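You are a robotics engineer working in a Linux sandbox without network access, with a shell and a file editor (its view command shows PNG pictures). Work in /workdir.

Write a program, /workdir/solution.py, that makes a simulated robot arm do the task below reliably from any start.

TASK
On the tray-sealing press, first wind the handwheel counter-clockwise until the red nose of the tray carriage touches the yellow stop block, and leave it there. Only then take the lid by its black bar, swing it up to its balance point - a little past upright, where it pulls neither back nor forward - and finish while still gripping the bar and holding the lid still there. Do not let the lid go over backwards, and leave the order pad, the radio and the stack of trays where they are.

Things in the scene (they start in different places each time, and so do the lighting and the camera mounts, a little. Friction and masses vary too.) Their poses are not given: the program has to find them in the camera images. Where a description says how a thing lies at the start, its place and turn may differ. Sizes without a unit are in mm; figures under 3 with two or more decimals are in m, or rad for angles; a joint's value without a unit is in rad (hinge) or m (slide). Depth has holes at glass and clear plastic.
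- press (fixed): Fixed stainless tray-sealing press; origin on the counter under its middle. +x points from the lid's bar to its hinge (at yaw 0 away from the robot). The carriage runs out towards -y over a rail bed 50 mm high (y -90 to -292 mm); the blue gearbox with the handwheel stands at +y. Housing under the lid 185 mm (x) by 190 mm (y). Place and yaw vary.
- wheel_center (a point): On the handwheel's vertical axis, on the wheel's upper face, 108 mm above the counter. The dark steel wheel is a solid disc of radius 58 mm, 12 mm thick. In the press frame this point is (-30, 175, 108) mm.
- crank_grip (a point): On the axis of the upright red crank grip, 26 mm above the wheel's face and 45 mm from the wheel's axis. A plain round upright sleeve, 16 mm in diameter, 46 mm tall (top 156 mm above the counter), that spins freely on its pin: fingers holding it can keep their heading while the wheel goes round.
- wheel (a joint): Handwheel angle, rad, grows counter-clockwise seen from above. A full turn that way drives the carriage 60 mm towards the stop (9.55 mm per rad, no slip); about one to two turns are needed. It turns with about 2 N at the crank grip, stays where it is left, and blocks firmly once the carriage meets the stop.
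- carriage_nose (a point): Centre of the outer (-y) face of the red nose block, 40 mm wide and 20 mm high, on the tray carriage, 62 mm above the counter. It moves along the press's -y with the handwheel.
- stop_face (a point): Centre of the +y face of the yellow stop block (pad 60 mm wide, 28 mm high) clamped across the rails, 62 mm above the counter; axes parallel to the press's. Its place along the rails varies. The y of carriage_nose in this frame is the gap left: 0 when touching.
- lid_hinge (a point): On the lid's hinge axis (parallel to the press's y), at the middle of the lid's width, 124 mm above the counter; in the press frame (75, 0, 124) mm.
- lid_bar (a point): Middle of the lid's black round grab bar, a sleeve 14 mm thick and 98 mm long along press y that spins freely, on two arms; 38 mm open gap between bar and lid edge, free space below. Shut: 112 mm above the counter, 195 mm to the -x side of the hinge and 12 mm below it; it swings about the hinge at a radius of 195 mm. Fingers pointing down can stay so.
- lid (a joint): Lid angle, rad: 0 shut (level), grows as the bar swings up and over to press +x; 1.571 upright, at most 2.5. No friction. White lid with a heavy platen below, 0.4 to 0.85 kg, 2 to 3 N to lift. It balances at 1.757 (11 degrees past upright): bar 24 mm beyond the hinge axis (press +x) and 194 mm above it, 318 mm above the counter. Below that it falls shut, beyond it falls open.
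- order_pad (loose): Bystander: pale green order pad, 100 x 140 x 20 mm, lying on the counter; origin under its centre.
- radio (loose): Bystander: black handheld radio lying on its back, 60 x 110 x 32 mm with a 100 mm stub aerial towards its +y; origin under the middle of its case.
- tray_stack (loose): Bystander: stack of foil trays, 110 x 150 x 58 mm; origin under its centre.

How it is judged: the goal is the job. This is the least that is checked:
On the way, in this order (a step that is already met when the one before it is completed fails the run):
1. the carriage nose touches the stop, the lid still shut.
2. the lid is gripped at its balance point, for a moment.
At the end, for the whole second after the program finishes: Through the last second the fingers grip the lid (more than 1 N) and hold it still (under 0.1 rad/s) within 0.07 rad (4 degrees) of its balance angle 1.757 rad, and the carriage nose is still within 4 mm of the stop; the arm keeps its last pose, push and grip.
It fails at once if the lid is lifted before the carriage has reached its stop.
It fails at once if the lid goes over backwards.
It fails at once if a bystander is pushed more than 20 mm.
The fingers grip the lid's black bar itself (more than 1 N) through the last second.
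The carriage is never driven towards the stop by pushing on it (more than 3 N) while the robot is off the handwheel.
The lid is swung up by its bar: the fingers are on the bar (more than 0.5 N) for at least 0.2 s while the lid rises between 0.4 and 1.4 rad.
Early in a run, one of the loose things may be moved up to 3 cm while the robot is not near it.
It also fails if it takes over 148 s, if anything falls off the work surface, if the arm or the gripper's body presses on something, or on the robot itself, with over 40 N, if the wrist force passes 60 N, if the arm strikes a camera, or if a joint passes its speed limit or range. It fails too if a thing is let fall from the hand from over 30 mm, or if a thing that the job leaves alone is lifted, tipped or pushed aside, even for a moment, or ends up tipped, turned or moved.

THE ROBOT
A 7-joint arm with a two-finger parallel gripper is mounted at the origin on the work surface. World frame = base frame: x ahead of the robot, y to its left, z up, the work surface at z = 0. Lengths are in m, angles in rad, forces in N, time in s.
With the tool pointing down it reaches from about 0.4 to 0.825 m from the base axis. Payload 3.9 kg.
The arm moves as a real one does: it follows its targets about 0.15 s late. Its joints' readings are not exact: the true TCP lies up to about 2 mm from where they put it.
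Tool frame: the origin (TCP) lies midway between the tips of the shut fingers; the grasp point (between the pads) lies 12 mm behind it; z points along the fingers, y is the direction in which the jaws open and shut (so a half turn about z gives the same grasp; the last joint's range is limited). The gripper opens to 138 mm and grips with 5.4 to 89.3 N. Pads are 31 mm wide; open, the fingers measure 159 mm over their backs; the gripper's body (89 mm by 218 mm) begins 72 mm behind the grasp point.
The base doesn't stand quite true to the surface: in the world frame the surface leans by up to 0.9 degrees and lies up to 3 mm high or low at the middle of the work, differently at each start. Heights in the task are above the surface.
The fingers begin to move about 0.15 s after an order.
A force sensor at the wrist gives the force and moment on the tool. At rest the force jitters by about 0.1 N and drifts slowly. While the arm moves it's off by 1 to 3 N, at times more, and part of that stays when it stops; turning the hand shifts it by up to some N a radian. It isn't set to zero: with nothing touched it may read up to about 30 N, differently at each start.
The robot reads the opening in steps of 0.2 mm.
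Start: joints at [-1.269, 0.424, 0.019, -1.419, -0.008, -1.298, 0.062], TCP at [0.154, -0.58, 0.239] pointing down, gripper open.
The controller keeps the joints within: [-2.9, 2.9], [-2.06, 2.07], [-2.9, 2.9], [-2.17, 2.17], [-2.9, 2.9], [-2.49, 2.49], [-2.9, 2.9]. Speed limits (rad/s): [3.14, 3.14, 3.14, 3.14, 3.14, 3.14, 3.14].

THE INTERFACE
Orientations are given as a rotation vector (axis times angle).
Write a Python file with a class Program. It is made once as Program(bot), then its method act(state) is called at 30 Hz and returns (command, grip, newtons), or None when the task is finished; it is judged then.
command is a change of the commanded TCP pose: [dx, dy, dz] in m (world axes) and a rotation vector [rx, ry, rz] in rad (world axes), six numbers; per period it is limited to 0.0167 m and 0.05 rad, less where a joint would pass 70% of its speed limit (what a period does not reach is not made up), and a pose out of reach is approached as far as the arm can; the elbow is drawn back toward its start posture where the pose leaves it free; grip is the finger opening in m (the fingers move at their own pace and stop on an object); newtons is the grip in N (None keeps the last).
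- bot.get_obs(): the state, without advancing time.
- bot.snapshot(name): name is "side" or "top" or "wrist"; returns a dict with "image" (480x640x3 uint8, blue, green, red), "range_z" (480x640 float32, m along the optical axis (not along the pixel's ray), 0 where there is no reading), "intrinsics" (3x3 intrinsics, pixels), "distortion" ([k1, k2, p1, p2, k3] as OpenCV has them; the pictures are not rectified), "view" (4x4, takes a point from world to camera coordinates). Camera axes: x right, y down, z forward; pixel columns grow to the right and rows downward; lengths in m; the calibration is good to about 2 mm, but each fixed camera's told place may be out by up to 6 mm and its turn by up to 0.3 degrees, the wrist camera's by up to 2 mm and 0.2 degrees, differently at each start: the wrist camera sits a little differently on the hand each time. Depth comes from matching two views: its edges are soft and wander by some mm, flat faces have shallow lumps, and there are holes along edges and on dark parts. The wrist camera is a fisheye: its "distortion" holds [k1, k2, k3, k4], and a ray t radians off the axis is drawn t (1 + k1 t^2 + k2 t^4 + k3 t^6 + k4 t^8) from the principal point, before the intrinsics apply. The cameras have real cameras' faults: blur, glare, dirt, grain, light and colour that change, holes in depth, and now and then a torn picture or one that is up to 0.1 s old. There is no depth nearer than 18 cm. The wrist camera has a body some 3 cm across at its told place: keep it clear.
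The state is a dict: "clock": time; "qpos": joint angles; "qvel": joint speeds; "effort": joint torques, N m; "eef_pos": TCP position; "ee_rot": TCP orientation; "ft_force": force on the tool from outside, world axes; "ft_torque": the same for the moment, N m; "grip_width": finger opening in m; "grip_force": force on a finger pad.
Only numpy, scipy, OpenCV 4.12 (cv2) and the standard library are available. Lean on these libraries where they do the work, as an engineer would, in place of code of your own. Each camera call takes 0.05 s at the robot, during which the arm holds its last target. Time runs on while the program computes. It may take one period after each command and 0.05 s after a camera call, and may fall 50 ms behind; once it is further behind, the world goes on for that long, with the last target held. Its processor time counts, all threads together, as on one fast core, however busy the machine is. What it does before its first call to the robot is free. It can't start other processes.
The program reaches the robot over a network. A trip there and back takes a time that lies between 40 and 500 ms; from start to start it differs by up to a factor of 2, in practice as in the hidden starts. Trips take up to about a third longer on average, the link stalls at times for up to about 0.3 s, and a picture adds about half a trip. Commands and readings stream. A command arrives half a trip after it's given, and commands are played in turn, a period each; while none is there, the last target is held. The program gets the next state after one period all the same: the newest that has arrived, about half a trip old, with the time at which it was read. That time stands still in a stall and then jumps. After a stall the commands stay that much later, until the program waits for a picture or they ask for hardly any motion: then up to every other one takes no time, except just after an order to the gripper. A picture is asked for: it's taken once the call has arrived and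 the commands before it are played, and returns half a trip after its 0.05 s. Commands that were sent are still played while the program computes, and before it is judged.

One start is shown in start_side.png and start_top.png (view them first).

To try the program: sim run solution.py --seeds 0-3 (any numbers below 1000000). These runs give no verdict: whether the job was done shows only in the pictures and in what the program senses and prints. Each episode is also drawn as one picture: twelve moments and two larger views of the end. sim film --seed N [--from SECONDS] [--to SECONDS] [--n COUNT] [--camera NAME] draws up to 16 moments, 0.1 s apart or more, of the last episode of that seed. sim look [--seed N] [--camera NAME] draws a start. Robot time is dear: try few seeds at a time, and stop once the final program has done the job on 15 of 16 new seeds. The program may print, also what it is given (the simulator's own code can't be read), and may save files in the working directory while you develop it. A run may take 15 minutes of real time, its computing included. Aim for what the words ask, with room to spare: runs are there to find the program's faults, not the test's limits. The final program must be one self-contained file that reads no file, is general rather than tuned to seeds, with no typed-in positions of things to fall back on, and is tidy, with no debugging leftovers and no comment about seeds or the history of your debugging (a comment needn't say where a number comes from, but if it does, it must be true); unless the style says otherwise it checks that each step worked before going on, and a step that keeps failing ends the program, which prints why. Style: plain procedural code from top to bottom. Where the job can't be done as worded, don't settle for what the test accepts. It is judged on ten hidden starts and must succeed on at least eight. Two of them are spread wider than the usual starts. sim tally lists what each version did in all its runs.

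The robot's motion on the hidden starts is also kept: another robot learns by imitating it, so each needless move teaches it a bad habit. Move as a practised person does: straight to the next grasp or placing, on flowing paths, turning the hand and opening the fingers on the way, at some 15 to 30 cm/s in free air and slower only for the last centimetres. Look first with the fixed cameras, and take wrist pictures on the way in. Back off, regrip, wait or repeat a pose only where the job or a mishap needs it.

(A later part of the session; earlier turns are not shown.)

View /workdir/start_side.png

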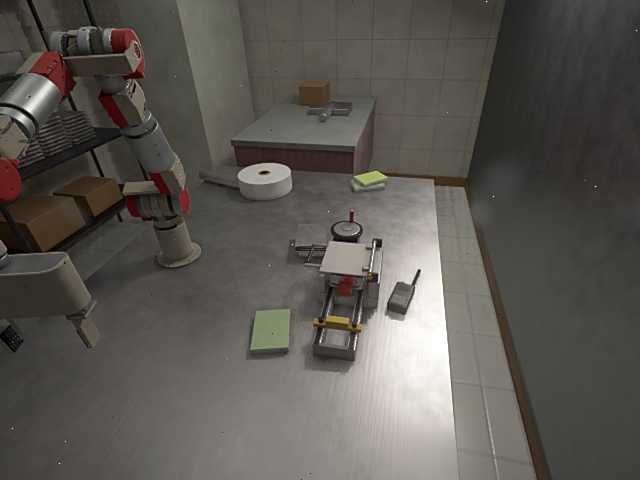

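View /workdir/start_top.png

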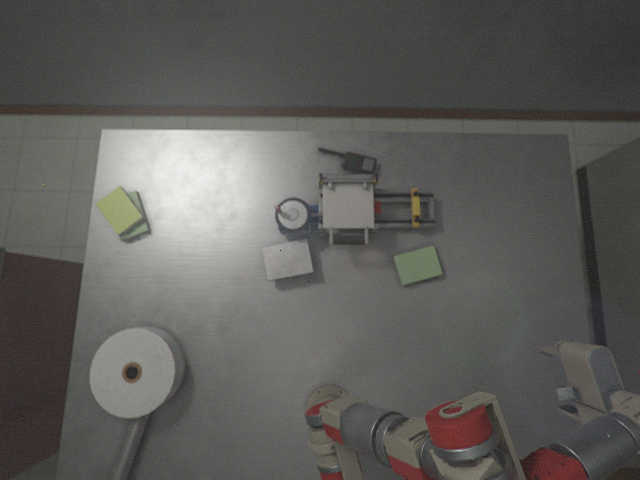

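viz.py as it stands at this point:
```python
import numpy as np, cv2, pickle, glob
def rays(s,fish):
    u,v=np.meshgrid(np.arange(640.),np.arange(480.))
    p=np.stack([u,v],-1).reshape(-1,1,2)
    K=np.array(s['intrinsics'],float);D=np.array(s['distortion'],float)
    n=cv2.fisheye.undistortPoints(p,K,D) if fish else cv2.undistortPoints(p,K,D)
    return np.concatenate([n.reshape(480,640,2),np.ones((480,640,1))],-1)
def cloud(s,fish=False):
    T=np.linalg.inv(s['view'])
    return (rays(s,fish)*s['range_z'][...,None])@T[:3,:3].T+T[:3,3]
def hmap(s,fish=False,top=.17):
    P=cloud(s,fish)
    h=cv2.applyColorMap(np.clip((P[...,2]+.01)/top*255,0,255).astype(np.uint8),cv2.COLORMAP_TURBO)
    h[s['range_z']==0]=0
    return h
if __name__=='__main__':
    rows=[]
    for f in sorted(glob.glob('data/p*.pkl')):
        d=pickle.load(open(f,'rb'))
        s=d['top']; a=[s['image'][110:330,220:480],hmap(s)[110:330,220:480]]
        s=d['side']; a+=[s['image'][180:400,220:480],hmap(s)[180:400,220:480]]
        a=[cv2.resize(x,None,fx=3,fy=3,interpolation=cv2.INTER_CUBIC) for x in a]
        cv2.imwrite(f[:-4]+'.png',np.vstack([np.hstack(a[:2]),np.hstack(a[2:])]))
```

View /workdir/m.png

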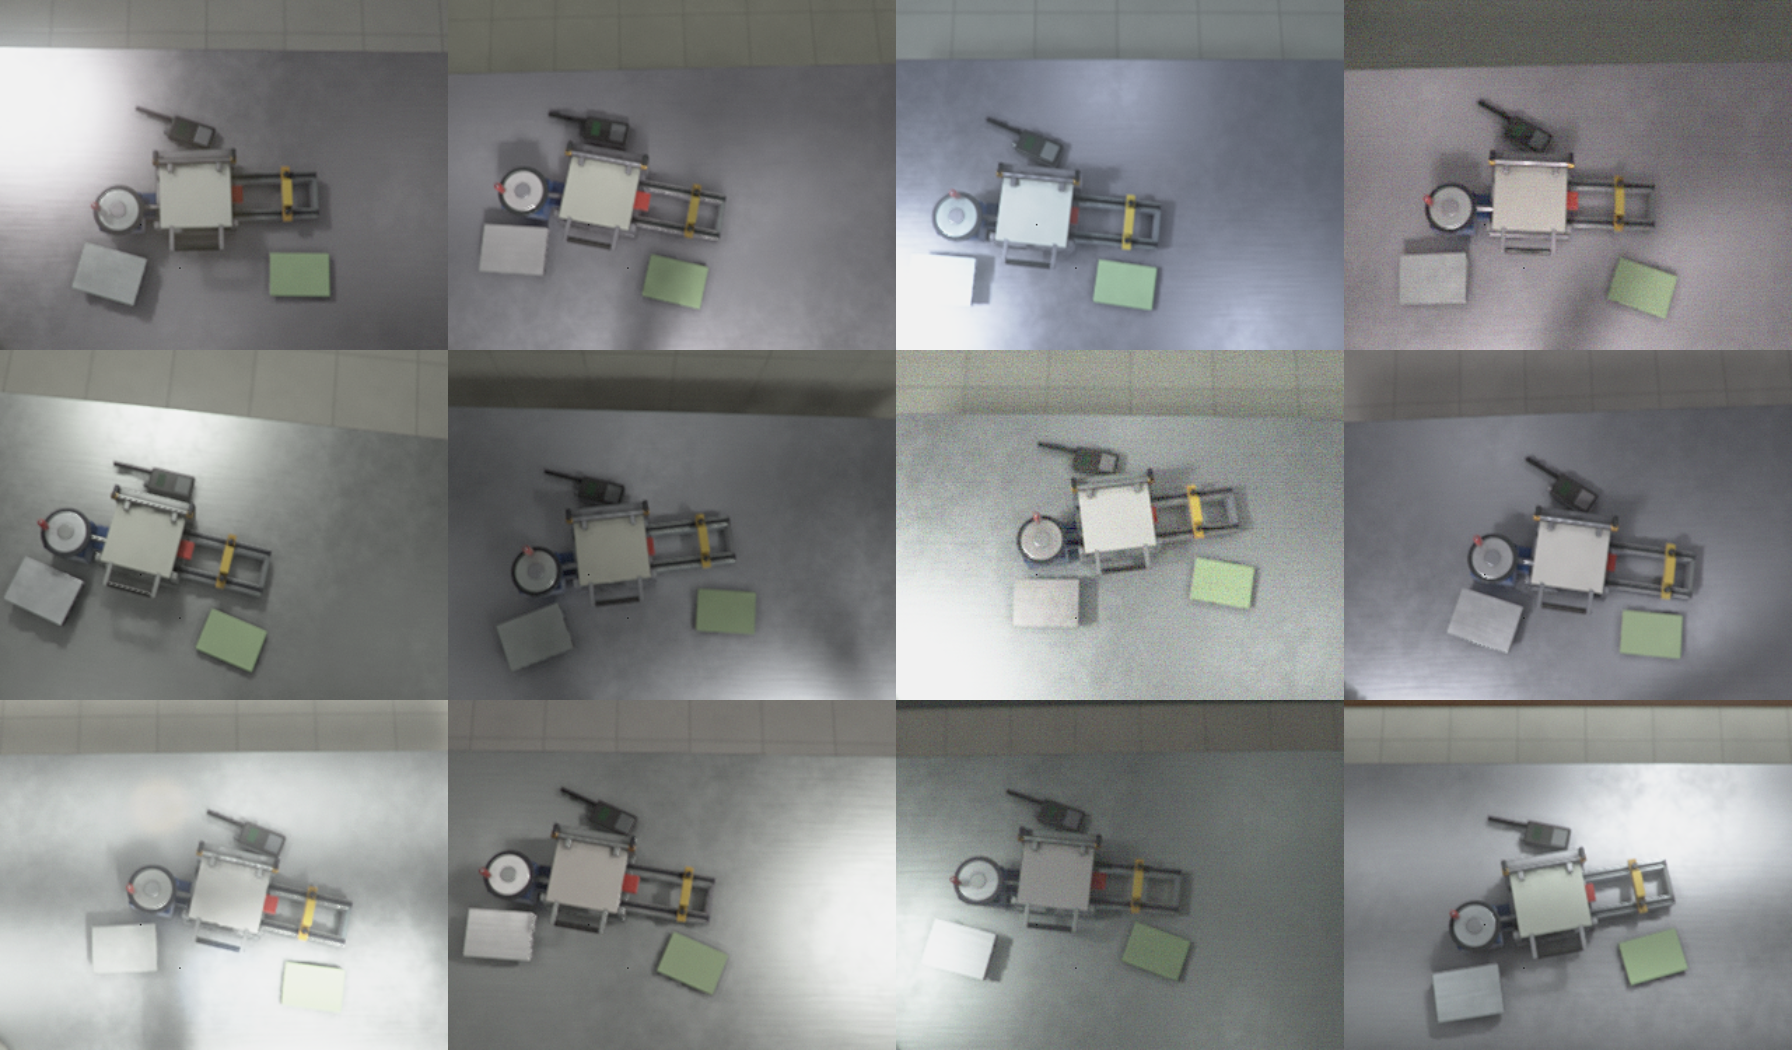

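```bash
cd /workdir; cat > probe2.py <<'E'
import numpy as np, pickle, time, os
from scipy.spatial.transform import Rotation as Rot
def down(yaw): return Rot.from_euler('z',yaw)*Rot.from_rotvec([np.pi,0,0])
class Program:
    def __init__(s,bot):
        s.bot=bot; s.g=None; s.log=[]; s.pics=[]; s.grip=.138
    def snap(s,c):
        p=s.bot.snapshot(c); p['name']=c; p['st']=s.bot.get_obs(); p['cmd']=s.p.copy(); s.pics.append(p)
    def move(s,p,R,T):
        p0,R0=s.p.copy(),s.R; n=int(T*30); dr=(R*R0.inv()).as_rotvec()
        for i in range(1,n+1):
            u=i/n; u=u**3*(10-15*u+6*u*u)
            q=p0+u*(np.array(p)-p0); Q=Rot.from_rotvec(u*dr)*R0
            c=np.r_[q-s.p,(Q*s.R.inv()).as_rotvec()]; s.p,s.R=q,Q
            yield c
    def wait(s,T):
        for i in range(int(T*30)): yield np.zeros(6)
    def run(s):
        s.p=s.st['eef_pos'].copy(); s.R=Rot.from_rotvec(s.st['ee_rot'])
        s.snap('top'); s.snap('side')
        s.grip=.05
        yield from s.move([.58,-.03,.30],down(0),3.5)
        s.snap('wrist'); s.snap('wrist')
        yield from s.move([.56,.14,.22],down(0),1.5)
        yield from s.wait(.5)
        s.snap('wrist'); s.snap('side')
        yield from s.move([.52,-.0,.24],down(-1.57),2.5)
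        yield from s.wait(.5)
        s.snap('wrist'); s.snap('side')
        yield from s.move([.58,-.16,.22],down(0),2.5)
        yield from s.wait(.5)
        s.snap('wrist')
        yield from s.wait(.5)
    def act(s,st):
        s.st=st
        if s.g is None: s.g=s.run()
        c=next(s.g,None)
        s.log.append((st,s.p.copy(),s.R.as_rotvec()))
        if c is None:
            pickle.dump((s.log,s.pics),open(f'data/q{len(os.listdir("data"))}_{os.getpid()}.pkl','wb')); return None
        return c,s.grip,20
E
sim run probe2.py --seeds 0-1; ls data pics
```

```text
seed 0: ran (19.8 s)
  peaks (forces smoothed over 0.04 s; joint_speed as a share of its limit): {'wrist_N': 2.72, 'joint_speed': 0.43}
seed 1: ran (20.78 s)
  peaks (forces smoothed over 0.04 s; joint_speed as a share of its limit): {'wrist_N': 3.59, 'joint_speed': 0.43}
seed 0 drawn, picture: /workdir/pics/film_4_0.png
seed 1 drawn, picture: /workdir/pics/film_4_1.png
2 run
data:
p0_861.pkl
p0_861.png
p1_862.pkl
p1_862.png
q4_2065.pkl
q5_2064.pkl

pics:
film_4_0.png
film_4_1.png
look_1.png
look_10.png
look_11.png
look_12.png
look_13.png
look_14.png
look_2.png
look_3.png
look_4.png
look_5.png
look_6.png
look_7.png
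look_8.png
look_9.png
```

```bash
cd /workdir; cat > v2.py <<'E'
from viz import *
from scipy.spatial.transform import Rotation as Rot
np.set_printoptions(precision=4,suppress=True,linewidth=200)
for f in sorted(glob.glob('data/q*.pkl')):
    log,pics=pickle.load(open(f,'rb'))
    w=[p for p in pics if p['name']=='wrist']
    rows=[np.hstack([p['image'],hmap(p,True)]) for p in (w[0],w[2],w[3])]
    cv2.imwrite(f[:-4]+'.png',np.vstack(rows))
    for p in w:
        T=np.linalg.inv(p['view']); R=Rot.from_rotvec(p['st']['ee_rot'])
        print(p['st']['clock'],p['cmd'],p['st']['eef_pos'],R.inv().apply(T[:3,3]-p['st']['eef_pos']),(R.inv()*Rot.from_matrix(T[:3,:3])).as_rotvec())
    for i in range(0,len(log),8):
        st,c,r=log[i]
        print(i,round(st['clock'],2),c,(st['eef_pos']-c)*1000,st['ft_force'].round(1),round(st['grip_width'],4),st['qpos'].round(2))
E
python3 v2.py | head -120
```

View /workdir/data/q4_2065.png

View /workdir/data/q5_2064.png

View /workdir/pics/film_4_0.png

```text
5.3583 [ 0.58 -0.03  0.3 ] [ 0.5728 -0.0401  0.3037] [ 0.0659  0.0218 -0.1796] [-0.1749 -0.1728  1.5597]
6.0333 [ 0.58 -0.03  0.3 ] [ 0.5732 -0.0352  0.3038] [ 0.0656  0.0257 -0.1795] [-0.1757 -0.1746  1.5669]
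8.725 [0.56 0.14 0.22] [0.5524 0.1341 0.2229] [ 0.0651  0.0247 -0.1784] [-0.1776 -0.1756  1.5646]
13.1083 [0.52 0.   0.24] [ 0.5137 -0.0053  0.2438] [ 0.0657  0.0242 -0.1796] [-0.175  -0.1753  1.5644]
17.5667 [ 0.58 -0.16  0.22] [ 0.5736 -0.1653  0.2237] [ 0.0657  0.0244 -0.1794] [-0.1757 -0.1751  1.564 ]
0 0.0 [ 0.1605 -0.5745  0.2347] [-0.0036 -0.0046 -0.0006] [ 2.9  5.6 -9.3] 0.1376 [-1.27  0.42  0.03 -1.43 -0.   -1.3   0.06]
8 1.43 [ 0.1628 -0.5715  0.2351] [-2.3184 -3.0103 -0.317 ] [ 3.   5.7 -9.4] 0.1376 [-1.27  0.42  0.03 -1.43 -0.   -1.3   0.06]
16 1.69 [ 0.1743 -0.5566  0.2369] [-13.7595 -17.8688  -2.0995] [ 3.1  5.5 -9.5] 0.1376 [-1.27  0.42  0.03 -1.43 -0.   -1.3   0.06]
24 1.94 [ 0.1988 -0.5247  0.2407] [-38.6808 -49.874   -4.5023] [ 3.5  5.7 -9.8] 0.0926 [-1.27  0.42  0.03 -1.43 -0.   -1.3   0.06]
32 2.23 [ 0.237  -0.4751  0.2467] [-77.1915 -94.6672  -5.9138] [ 2.1  5.5 -9.2] 0.0503 [-1.26  0.4   0.03 -1.44 -0.01 -1.29  0.06]
40 2.49 [ 0.2868 -0.4105  0.2544] [-103.8908 -131.1764  -10.7951] [  1.9   5.4 -10.1] 0.0499 [-1.21  0.36  0.04 -1.5  -0.01 -1.28  0.04]
48 2.75 [ 0.3441 -0.3362  0.2633] [-126.7114 -162.1027  -14.4698] [  3.4   6.6 -10.9] 0.0499 [-1.14  0.3   0.06 -1.57 -0.02 -1.27  0.03]
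56 3.02 [ 0.4038 -0.2587  0.2726] [-138.1082 -177.477   -15.9295] [ 2.2  3.6 -7. ] 0.0499 [-1.04  0.23  0.1  -1.65 -0.02 -1.26  0.03]
64 3.29 [ 0.4604 -0.1852  0.2814] [-138.4996 -179.8648  -15.8049] [ 3.   5.1 -9.9] 0.0499 [-0.91  0.17  0.16 -1.7  -0.03 -1.26  0.04]
72 3.56 [ 0.5089 -0.1223  0.2889] [-127.8344 -164.1432  -14.14  ] [ 3.8  3.  -9.8] 0.0499 [-0.77  0.14  0.22 -1.72 -0.03 -1.28  0.07]
80 3.82 [ 0.5455 -0.0748  0.2946] [-112.1104 -133.7507  -12.2557] [ 4.1  5.4 -8.7] 0.0499 [-0.63  0.13  0.29 -1.7  -0.05 -1.31  0.1 ]
88 4.08 [ 0.5683 -0.0451  0.2982] [-84.9919 -96.1988  -7.171 ] [ 3.  4. -9.] 0.0499 [-0.5   0.17  0.34 -1.64 -0.07 -1.34  0.12]
96 4.36 [ 0.5784 -0.0321  0.2997] [-53.8705 -54.6966  -2.1172] [  2.2   5.6 -10.3] 0.0499 [-0.39  0.22  0.37 -1.56 -0.09 -1.37  0.13]
104 4.62 [ 0.58 -0.03  0.3 ] [-27.098  -24.082    1.9446] [ 2.4  4.9 -9.4] 0.0499 [-0.32  0.26  0.38 -1.5  -0.11 -1.39  0.12]
112 6.27 [ 0.5792 -0.0228  0.2966] [ -5.839  -12.2502   7.162 ] [ 2.   5.  -9.5] 0.0499 [-0.24  0.31  0.33 -1.43 -0.11 -1.41  0.1 ]
120 6.53 [0.5751 0.0115 0.2805] [ -1.558  -46.2584  23.2641] [ 2.1  4.8 -9.2] 0.0499 [-0.24  0.31  0.33 -1.43 -0.11 -1.41  0.1 ]
128 6.8 [0.5688 0.0656 0.255 ] [  5.5356 -95.5747  48.054 ] [ 1.9  4.9 -9.4] 0.0499 [-0.21  0.31  0.31 -1.43 -0.1  -1.41  0.1 ]
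136 7.07 [0.563  0.1147 0.2319] [   8.0702 -123.0378   58.5513] [ 1.3  5.  -8. ] 0.0499 [-0.16  0.31  0.29 -1.46 -0.1  -1.38  0.15]
144 7.33 [0.5602 0.138  0.2209] [  4.6708 -93.0814  46.5711] [ 2.8  4.6 -9.4] 0.0499 [-0.06  0.31  0.28 -1.52 -0.09 -1.32  0.24]
152 7.6 [0.56 0.14 0.22] [ -2.8776 -35.4732  22.9058] [  1.8   5.6 -10.5] 0.0499 [ 0.04  0.32  0.27 -1.56 -0.09 -1.27  0.33]
160 7.86 [0.56 0.14 0.22] [-5.822  -6.2895  7.8413] [ 2.6  5.3 -8.9] 0.0499 [ 0.11  0.34  0.26 -1.57 -0.1  -1.23  0.38]
168 9.45 [0.5599 0.1398 0.22  ] [-6.3299 -5.2184  3.7257] [ 2.1  5.2 -9.5] 0.0499 [ 0.16  0.35  0.19 -1.57 -0.08 -1.22  0.38]
176 9.77 [0.5587 0.1356 0.2206] [-5.0827 -0.9627  3.1402] [ 1.8  5.3 -9.2] 0.0499 [ 0.16  0.35  0.19 -1.57 -0.08 -1.22  0.38]
184 10.03 [0.5551 0.1229 0.2224] [-1.4928 11.5885  1.5699] [ 1.9  5.3 -9.7] 0.0499 [ 0.16  0.35  0.19 -1.57 -0.08 -1.22  0.38]
192 10.28 [0.5491 0.1019 0.2254] [ 3.7814 30.343  -1.6021] [ 2.1  5.2 -9.5] 0.0499 [ 0.18  0.35  0.16 -1.57 -0.07 -1.22  0.39]
200 10.56 [0.5415 0.0752 0.2293] [10.2397 47.6767 -5.4402] [ 2.7  5.6 -9.2] 0.0499 [ 0.19  0.35  0.12 -1.57 -0.06 -1.22  0.47]
208 10.82 [0.5336 0.0477 0.2332] [17.158  57.9629 -5.5942] [ 2.3  4.2 -9.8] 0.0499 [ 0.2   0.34  0.07 -1.57 -0.03 -1.22  0.63]
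216 11.09 [0.5269 0.0241 0.2366] [17.9193 56.5612 -5.2719] [ 2.9  4.2 -9.7] 0.0499 [ 0.21  0.33  0.   -1.58 -0.01 -1.22  0.85]
224 11.35 [0.5223 0.0081 0.2388] [14.9479 45.413  -3.5299] [ 2.   5.2 -9. ] 0.0499 [ 0.22  0.32 -0.07 -1.59  0.01 -1.23  1.08]
232 11.62 [0.5203 0.001  0.2399] [ 9.5331 27.4231 -0.6327] [ 2.3  4.9 -8.5] 0.0499 [ 0.22  0.31 -0.12 -1.59  0.03 -1.23  1.31]
240 11.9 [0.52 0.   0.24] [4.3844 9.1477 2.0904] [ 3.6  4.9 -9.5] 0.0499 [ 0.21  0.31 -0.16 -1.6   0.04 -1.24  1.48]
248 12.16 [0.52 0.   0.24] [ 0.901  -0.6942  3.2373] [  3.4   5.9 -10. ] 0.0499 [ 0.2   0.3  -0.17 -1.6   0.04 -1.24  1.57]
256 13.83 [ 0.52 -0.    0.24] [-6.3674 -5.3752  3.7845] [ 2.9  5.6 -9.4] 0.0499 [ 0.17  0.29 -0.14 -1.62  0.03 -1.25  1.6 ]
264 14.1 [ 0.5212 -0.0031  0.2396] [-7.5109 -2.3331  4.1545] [ 3.   5.7 -9.1] 0.0499 [ 0.17  0.29 -0.14 -1.62  0.03 -1.25  1.6 ]
272 14.35 [ 0.5256 -0.0149  0.2381] [-11.8981   9.4923   5.6299] [ 3.1  5.6 -9.2] 0.0499 [ 0.17  0.29 -0.14 -1.62  0.03 -1.25  1.6 ]
280 14.63 [ 0.5338 -0.0368  0.2354] [-19.3428  29.6754   8.4807] [ 3.1  5.3 -9.7] 0.0499 [ 0.16  0.29 -0.13 -1.62  0.03 -1.25  1.58]
288 14.88 [ 0.5448 -0.0661  0.2317] [-29.262   50.4892  11.6154] [  2.4   5.  -10.3] 0.0499 [ 0.13  0.29 -0.11 -1.62  0.02 -1.25  1.49]
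296 15.17 [ 0.5567 -0.0978  0.2278] [-38.585   62.2501  12.1753] [ 1.6  7.1 -9.4] 0.0499 [ 0.06  0.29 -0.08 -1.61  0.01 -1.25  1.26]
304 15.42 [ 0.5674 -0.1264  0.2242] [-39.8422  65.5113  12.7184] [ 2.3  5.  -7.9] 0.0499 [-0.01  0.31 -0.04 -1.6   0.   -1.24  0.98]
312 15.68 [ 0.5752 -0.1471  0.2216] [-35.8177  55.1527  11.4647] [  3.7   5.3 -10.1] 0.0499 [-0.1   0.33  0.   -1.57 -0.01 -1.24  0.63]
320 15.97 [ 0.5791 -0.1577  0.2203] [-27.4781  34.125    8.8533] [  2.5   6.1 -10.2] 0.0499 [-0.19  0.36  0.05 -1.54 -0.03 -1.24  0.27]
328 16.23 [ 0.58 -0.16  0.22] [-18.9132  13.2836   6.3033] [  2.4   5.  -10.2] 0.0499 [-0.25  0.38  0.08 -1.51 -0.04 -1.24  0.02]
336 16.5 [ 0.58 -0.16  0.22] [-13.9065  -0.0306   4.6362] [ 2.4  5.4 -9.4] 0.0499 [-0.28  0.4   0.1  -1.5  -0.05 -1.25 -0.13]
344 16.77 [ 0.58 -0.16  0.22] [-9.6839 -4.0313  4.2494] [ 1.8  5.2 -9.4] 0.0499 [-0.29  0.4   0.1  -1.48 -0.05 -1.25 -0.17]
352 17.79 [ 0.58 -0.16  0.22] [-6.3723 -5.3518  3.7634] [ 2.   5.1 -9.6] 0.0499 [-0.28  0.41  0.08 -1.47 -0.04 -1.25 -0.18]
360 18.06 [ 0.58 -0.16  0.22] [-6.3538 -5.3619  3.7657] [ 2.2  5.1 -9.7] 0.0499 [-0.28  0.41  0.08 -1.47 -0.04 -1.25 -0.18]
5.6667 [ 0.58 -0.03  0.3 ] [ 0.5786 -0.0332  0.309 ] [ 0.0649  0.0279 -0.1794] [-0.1775 -0.1733  1.5699]
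6.4583 [ 0.58 -0.03  0.3 ] [ 0.5786 -0.0329  0.3089] [ 0.0658  0.0243 -0.1795] [-0.1751 -0.1747  1.5643]
9.2583 [0.56 0.14 0.22] [0.5577 0.1367 0.2282] [ 0.065   0.0248 -0.1782] [-0.1785 -0.1759  1.5647]
13.8583 [0.52 0.   0.24] [ 0.5187 -0.0029  0.249 ] [ 0.0665  0.0244 -0.1795] [-0.1752 -0.1755  1.5661]
18.475 [ 0.58 -0.16  0.22] [ 0.5787 -0.1628  0.2289] [ 0.0659  0.0239 -0.1794] [-0.1755 -0.1747  1.5631]
0 0.0 [ 0.1554 -0.577   0.2296] [-0.0036 -0.0047 -0.0006] [ 0.8 -5.4 -2.4] 0.1376 [-1.27  0.43  0.03 -1.43 -0.   -1.3   0.06]
8 1.62 [ 0.1578 -0.5739  0.23  ] [-2.3233 -3.2489 -0.8693] [ 0.9 -5.2 -3.8] 0.1376 [-1.27  0.43  0.03 -1.43 -0.   -1.29  0.06]
16 1.88 [ 0.1694 -0.559   0.2319] [-13.9011 -18.1827  -2.7728] [ 1.1 -5.6 -3.9] 0.1376 [-1.27  0.43  0.03 -1.43 -0.   -1.29  0.06]
24 2.14 [ 0.1942 -0.527   0.236 ] [-38.5961 -50.1326  -6.9155] [ 0.6 -5.  -3.9] 0.1081 [-1.27  0.43  0.03 -1.43 -0.   -1.29  0.06]
32 2.41 [ 0.2329 -0.4772  0.2424] [-71.8923 -95.6573  -4.3451] [ 0.8 -6.  -3.4] 0.0517 [-1.26  0.42  0.03 -1.43 -0.01 -1.29  0.06]
40 2.68 [ 0.2833 -0.4123  0.2508] [-107.2276 -137.4794   -7.946 ] [ 0.8 -6.7 -3.2] 0.0499 [-1.22  0.38  0.03 -1.48 -0.01 -1.28  0.05]
48 2.95 [ 0.3413 -0.3376  0.2604] [-133.0762 -172.8105  -12.466 ] [-0.9 -6.5 -3.9] 0.0499 [-1.16  0.32  0.05 -1.55 -0.02 -1.27  0.04]
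56 3.21 [ 0.4017 -0.2597  0.2704] [-150.7287 -196.1308  -15.1312] [ 2.4 -6.3 -7. ] 0.0499 [-1.07  0.25  0.09 -1.62 -0.02 -1.26  0.03]
64 3.48 [ 0.459  -0.1859  0.2799] [-151.7704 -199.1717  -15.047 ] [ 1.8 -5.7 -5. ] 0.0499 [-0.95  0.18  0.14 -1.69 -0.03 -1.26  0.04]
72 3.73 [ 0.5081 -0.1227  0.2881] [-148.4252 -191.9962  -14.0971] [ 2.6 -4.6 -5.8] 0.0499 [-0.82  0.14  0.2  -1.71 -0.03 -1.28  0.06]
80 4.0 [ 0.5451 -0.075   0.2942] [-129.4994 -157.8375  -13.3434] [-0.5 -4.2 -5.9] 0.0499 [-0.68  0.13  0.27 -1.71 -0.04 -1.31  0.09]
88 4.28 [ 0.5682 -0.0452  0.298 ] [ -94.2955 -110.1819   -4.9791] [ 1.8 -4.4 -4.5] 0.0499 [-0.53  0.16  0.33 -1.65 -0.06 -1.34  0.11]
96 4.54 [ 0.5783 -0.0322  0.2997] [-61.8975 -67.1519   0.6179] [ 2.5 -4.8 -2.8] 0.0499 [-0.42  0.21  0.37 -1.57 -0.09 -1.37  0.12]
104 4.82 [ 0.58 -0.03  0.3 ] [-30.517  -27.7379   6.0004] [ 1.2 -4.2 -4.3] 0.0499 [-0.33  0.26  0.39 -1.5  -0.11 -1.4   0.12]
112 6.69 [ 0.5792 -0.0228  0.2966] [ -0.5269 -10.0377  12.3182] [ 0.9 -5.  -3.8] 0.0499 [-0.23  0.31  0.33 -1.41 -0.11 -1.42  0.09]
120 6.95 [0.5751 0.0115 0.2805] [  3.5124 -44.3044  28.4423] [ 0.9 -5.  -4.2] 0.0499 [-0.23  0.31  0.33 -1.41 -0.11 -1.42  0.09]
128 7.22 [0.5688 0.0656 0.255 ] [  9.2344 -98.3885  53.2899] [ 0.5 -5.6 -4.5] 0.0499 [-0.22  0.31  0.32 -1.41 -0.1  -1.42  0.09]
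136 7.48 [0.563  0.1147 0.2319] [  16.4433 -130.8657   70.1317] [ 1.6 -5.3 -3.6] 0.0499 [-0.18  0.31  0.3  -1.43 -0.1  -1.4   0.12]
144 7.76 [0.5602 0.138  0.2209] [  12.4878 -105.6347   58.4393] [ 1.4 -7.4 -2.3] 0.0499 [-0.09  0.31  0.28 -1.48 -0.1  -1.34  0.2 ]
152 8.02 [0.56 0.14 0.22] [  5.9197 -52.4568  35.2217] [ 0.4 -3.8 -2.9] 0.0499 [ 0.01  0.32  0.27 -1.53 -0.1  -1.29  0.29]
160 8.29 [0.56 0.14 0.22] [-0.3402 -1.2331 15.7856] [-0.4 -1.4 -3.8] 0.0499 [ 0.1   0.34  0.27 -1.55 -0.1  -1.24  0.37]
168 10.14 [0.5599 0.1398 0.22  ] [-1.1609 -2.6957  8.9128] [ 1.1 -5.2 -4. ] 0.0499 [ 0.16  0.35  0.19 -1.55 -0.08 -1.23  0.37]
176 10.41 [0.5587 0.1356 0.2206] [0.055  1.5584 8.3152] [ 1.1 -4.9 -3.9] 0.0499 [ 0.16  0.35  0.19 -1.55 -0.08 -1.23  0.37]
184 10.68 [0.5551 0.1229 0.2224] [ 3.6324 14.1732  6.6294] [ 0.9 -5.3 -4. ] 0.0499 [ 0.16  0.35  0.19 -1.55 -0.08 -1.23  0.37]
192 10.95 [0.5491 0.1019 0.2254] [ 9.0818 34.304   3.5661] [ 1.4 -4.3 -3.5] 0.0499 [ 0.18  0.35  0.17 -1.55 -0.07 -1.23  0.38]
200 11.21 [0.5415 0.0752 0.2293] [15.671  53.3393 -0.3012] [ 1.  -5.  -3.5] 0.0499 [ 0.19  0.35  0.14 -1.55 -0.06 -1.23  0.44]
208 11.47 [0.5336 0.0477 0.2332] [22.5981 65.6356 -1.6761] [ 1.5 -5.4 -5.3] 0.0499 [ 0.2   0.35  0.09 -1.55 -0.04 -1.23  0.58]
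216 11.74 [0.5269 0.0241 0.2366] [24.0638 66.4867 -1.2293] [ 1.7 -6.  -3.5] 0.0499 [ 0.21  0.34  0.02 -1.56 -0.02 -1.23  0.78]
224 12.02 [0.5223 0.0081 0.2388] [20.7555 53.9698  0.736 ] [ 3.4 -6.4 -4.5] 0.0499 [ 0.22  0.33 -0.05 -1.57 -0.   -1.24  1.03]
232 12.28 [0.5203 0.001  0.2399] [15.5244 35.8809  3.539 ] [ 1.2 -4.9 -4.6] 0.0499 [ 0.22  0.32 -0.11 -1.57  0.02 -1.25  1.25]
240 12.55 [0.52 0.   0.24] [ 9.7154 16.1196  6.5919] [ 1.7 -5.5 -2.9] 0.0499 [ 0.22  0.31 -0.15 -1.58  0.03 -1.25  1.44]
248 12.81 [0.52 0.   0.24] [6.3079 3.9432 8.3669] [ 1.1 -5.4 -4. ] 0.0499 [ 0.21  0.31 -0.17 -1.58  0.04 -1.26  1.55]
256 14.68 [ 0.52 -0.    0.24] [-1.2951 -2.8215  8.9478] [ 1.  -5.4 -4.2] 0.0499 [ 0.17  0.29 -0.14 -1.6   0.03 -1.26  1.6 ]
264 14.96 [ 0.5212 -0.0031  0.2396] [-2.4377  0.2218  9.3335] [ 1.1 -5.4 -4.4] 0.0499 [ 0.17  0.29 -0.14 -1.6   0.03 -1.26  1.6 ]
272 15.22 [ 0.5256 -0.0149  0.2381] [-6.8799 11.899  10.813 ] [ 0.8 -5.4 -4.3] 0.0499 [ 0.17  0.29 -0.14 -1.6   0.03 -1.26  1.6 ]
280 15.48 [ 0.5338 -0.0368  0.2354] [-14.5787  33.5327  13.7833] [ 1.  -5.9 -3.9] 0.0499 [ 0.17  0.29 -0.13 -1.6   0.02 -1.26  1.6 ]
288 15.75 [ 0.5448 -0.0661  0.2317] [-24.5137  58.0719  16.9351] [ 0.6 -4.7 -5.4] 0.0499 [ 0.15  0.29 -0.12 -1.6   0.02 -1.26  1.53]
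296 16.02 [ 0.5567 -0.0978  0.2278] [-33.6931  73.742   19.8171] [ 1.  -5.5 -3.6] 0.0499 [ 0.09  0.29 -0.09 -1.6   0.01 -1.26  1.35]
304 16.28 [ 0.5674 -0.1264  0.2242] [-37.1766  77.5521  18.8633] [ 1.  -4.8 -4.7] 0.0499 [ 0.02  0.31 -0.05 -1.59  0.   -1.25  1.07]
312 16.55 [ 0.5752 -0.1471  0.2216] [-33.3505  67.893   17.668 ] [ 0.6 -5.6 -5.1] 0.0499 [-0.07  0.33 -0.01 -1.57 -0.01 -1.25  0.72]
320 16.82 [ 0.5791 -0.1577  0.2203] [-25.5463  47.7237  15.1752] [ 1.  -4.3 -5.1] 0.0499 [-0.16  0.35  0.04 -1.54 -0.03 -1.25  0.37]
328 17.08 [ 0.58 -0.16  0.22] [-16.1366  22.4238  12.2652] [ 0.9 -5.6 -5. ] 0.0499 [-0.23  0.37  0.08 -1.51 -0.04 -1.25  0.08]
336 17.36 [ 0.58 -0.16  0.22] [-10.883    0.6711  10.1869] [ 1.4 -6.4 -5.1] 0.0499 [-0.28  0.39  0.1  -1.49 -0.05 -1.25 -0.1 ]
344 17.62 [ 0.58 -0.16  0.22] [-5.8578 -4.5008  9.6121] [ 0.8 -4.8 -3.9] 0.0499 [-0.29  0.4   0.1  -1.47 -0.05 -1.25 -0.18]
352 18.7 [ 0.58 -0.16  0.22] [-1.2695 -2.8347  8.9212] [ 1.1 -5.  -4. ] 0.0499 [-0.28  0.41  0.08 -1.46 -0.04 -1.25 -0.19]
360 18.98 [ 0.58 -0.16  0.22] [-1.2597 -2.835   8.9307] [ 0.9 -5.3 -4. ] 0.0499 [-0.28  0.41  0.08 -1.46 -0.04 -1.25 -0.19]
```

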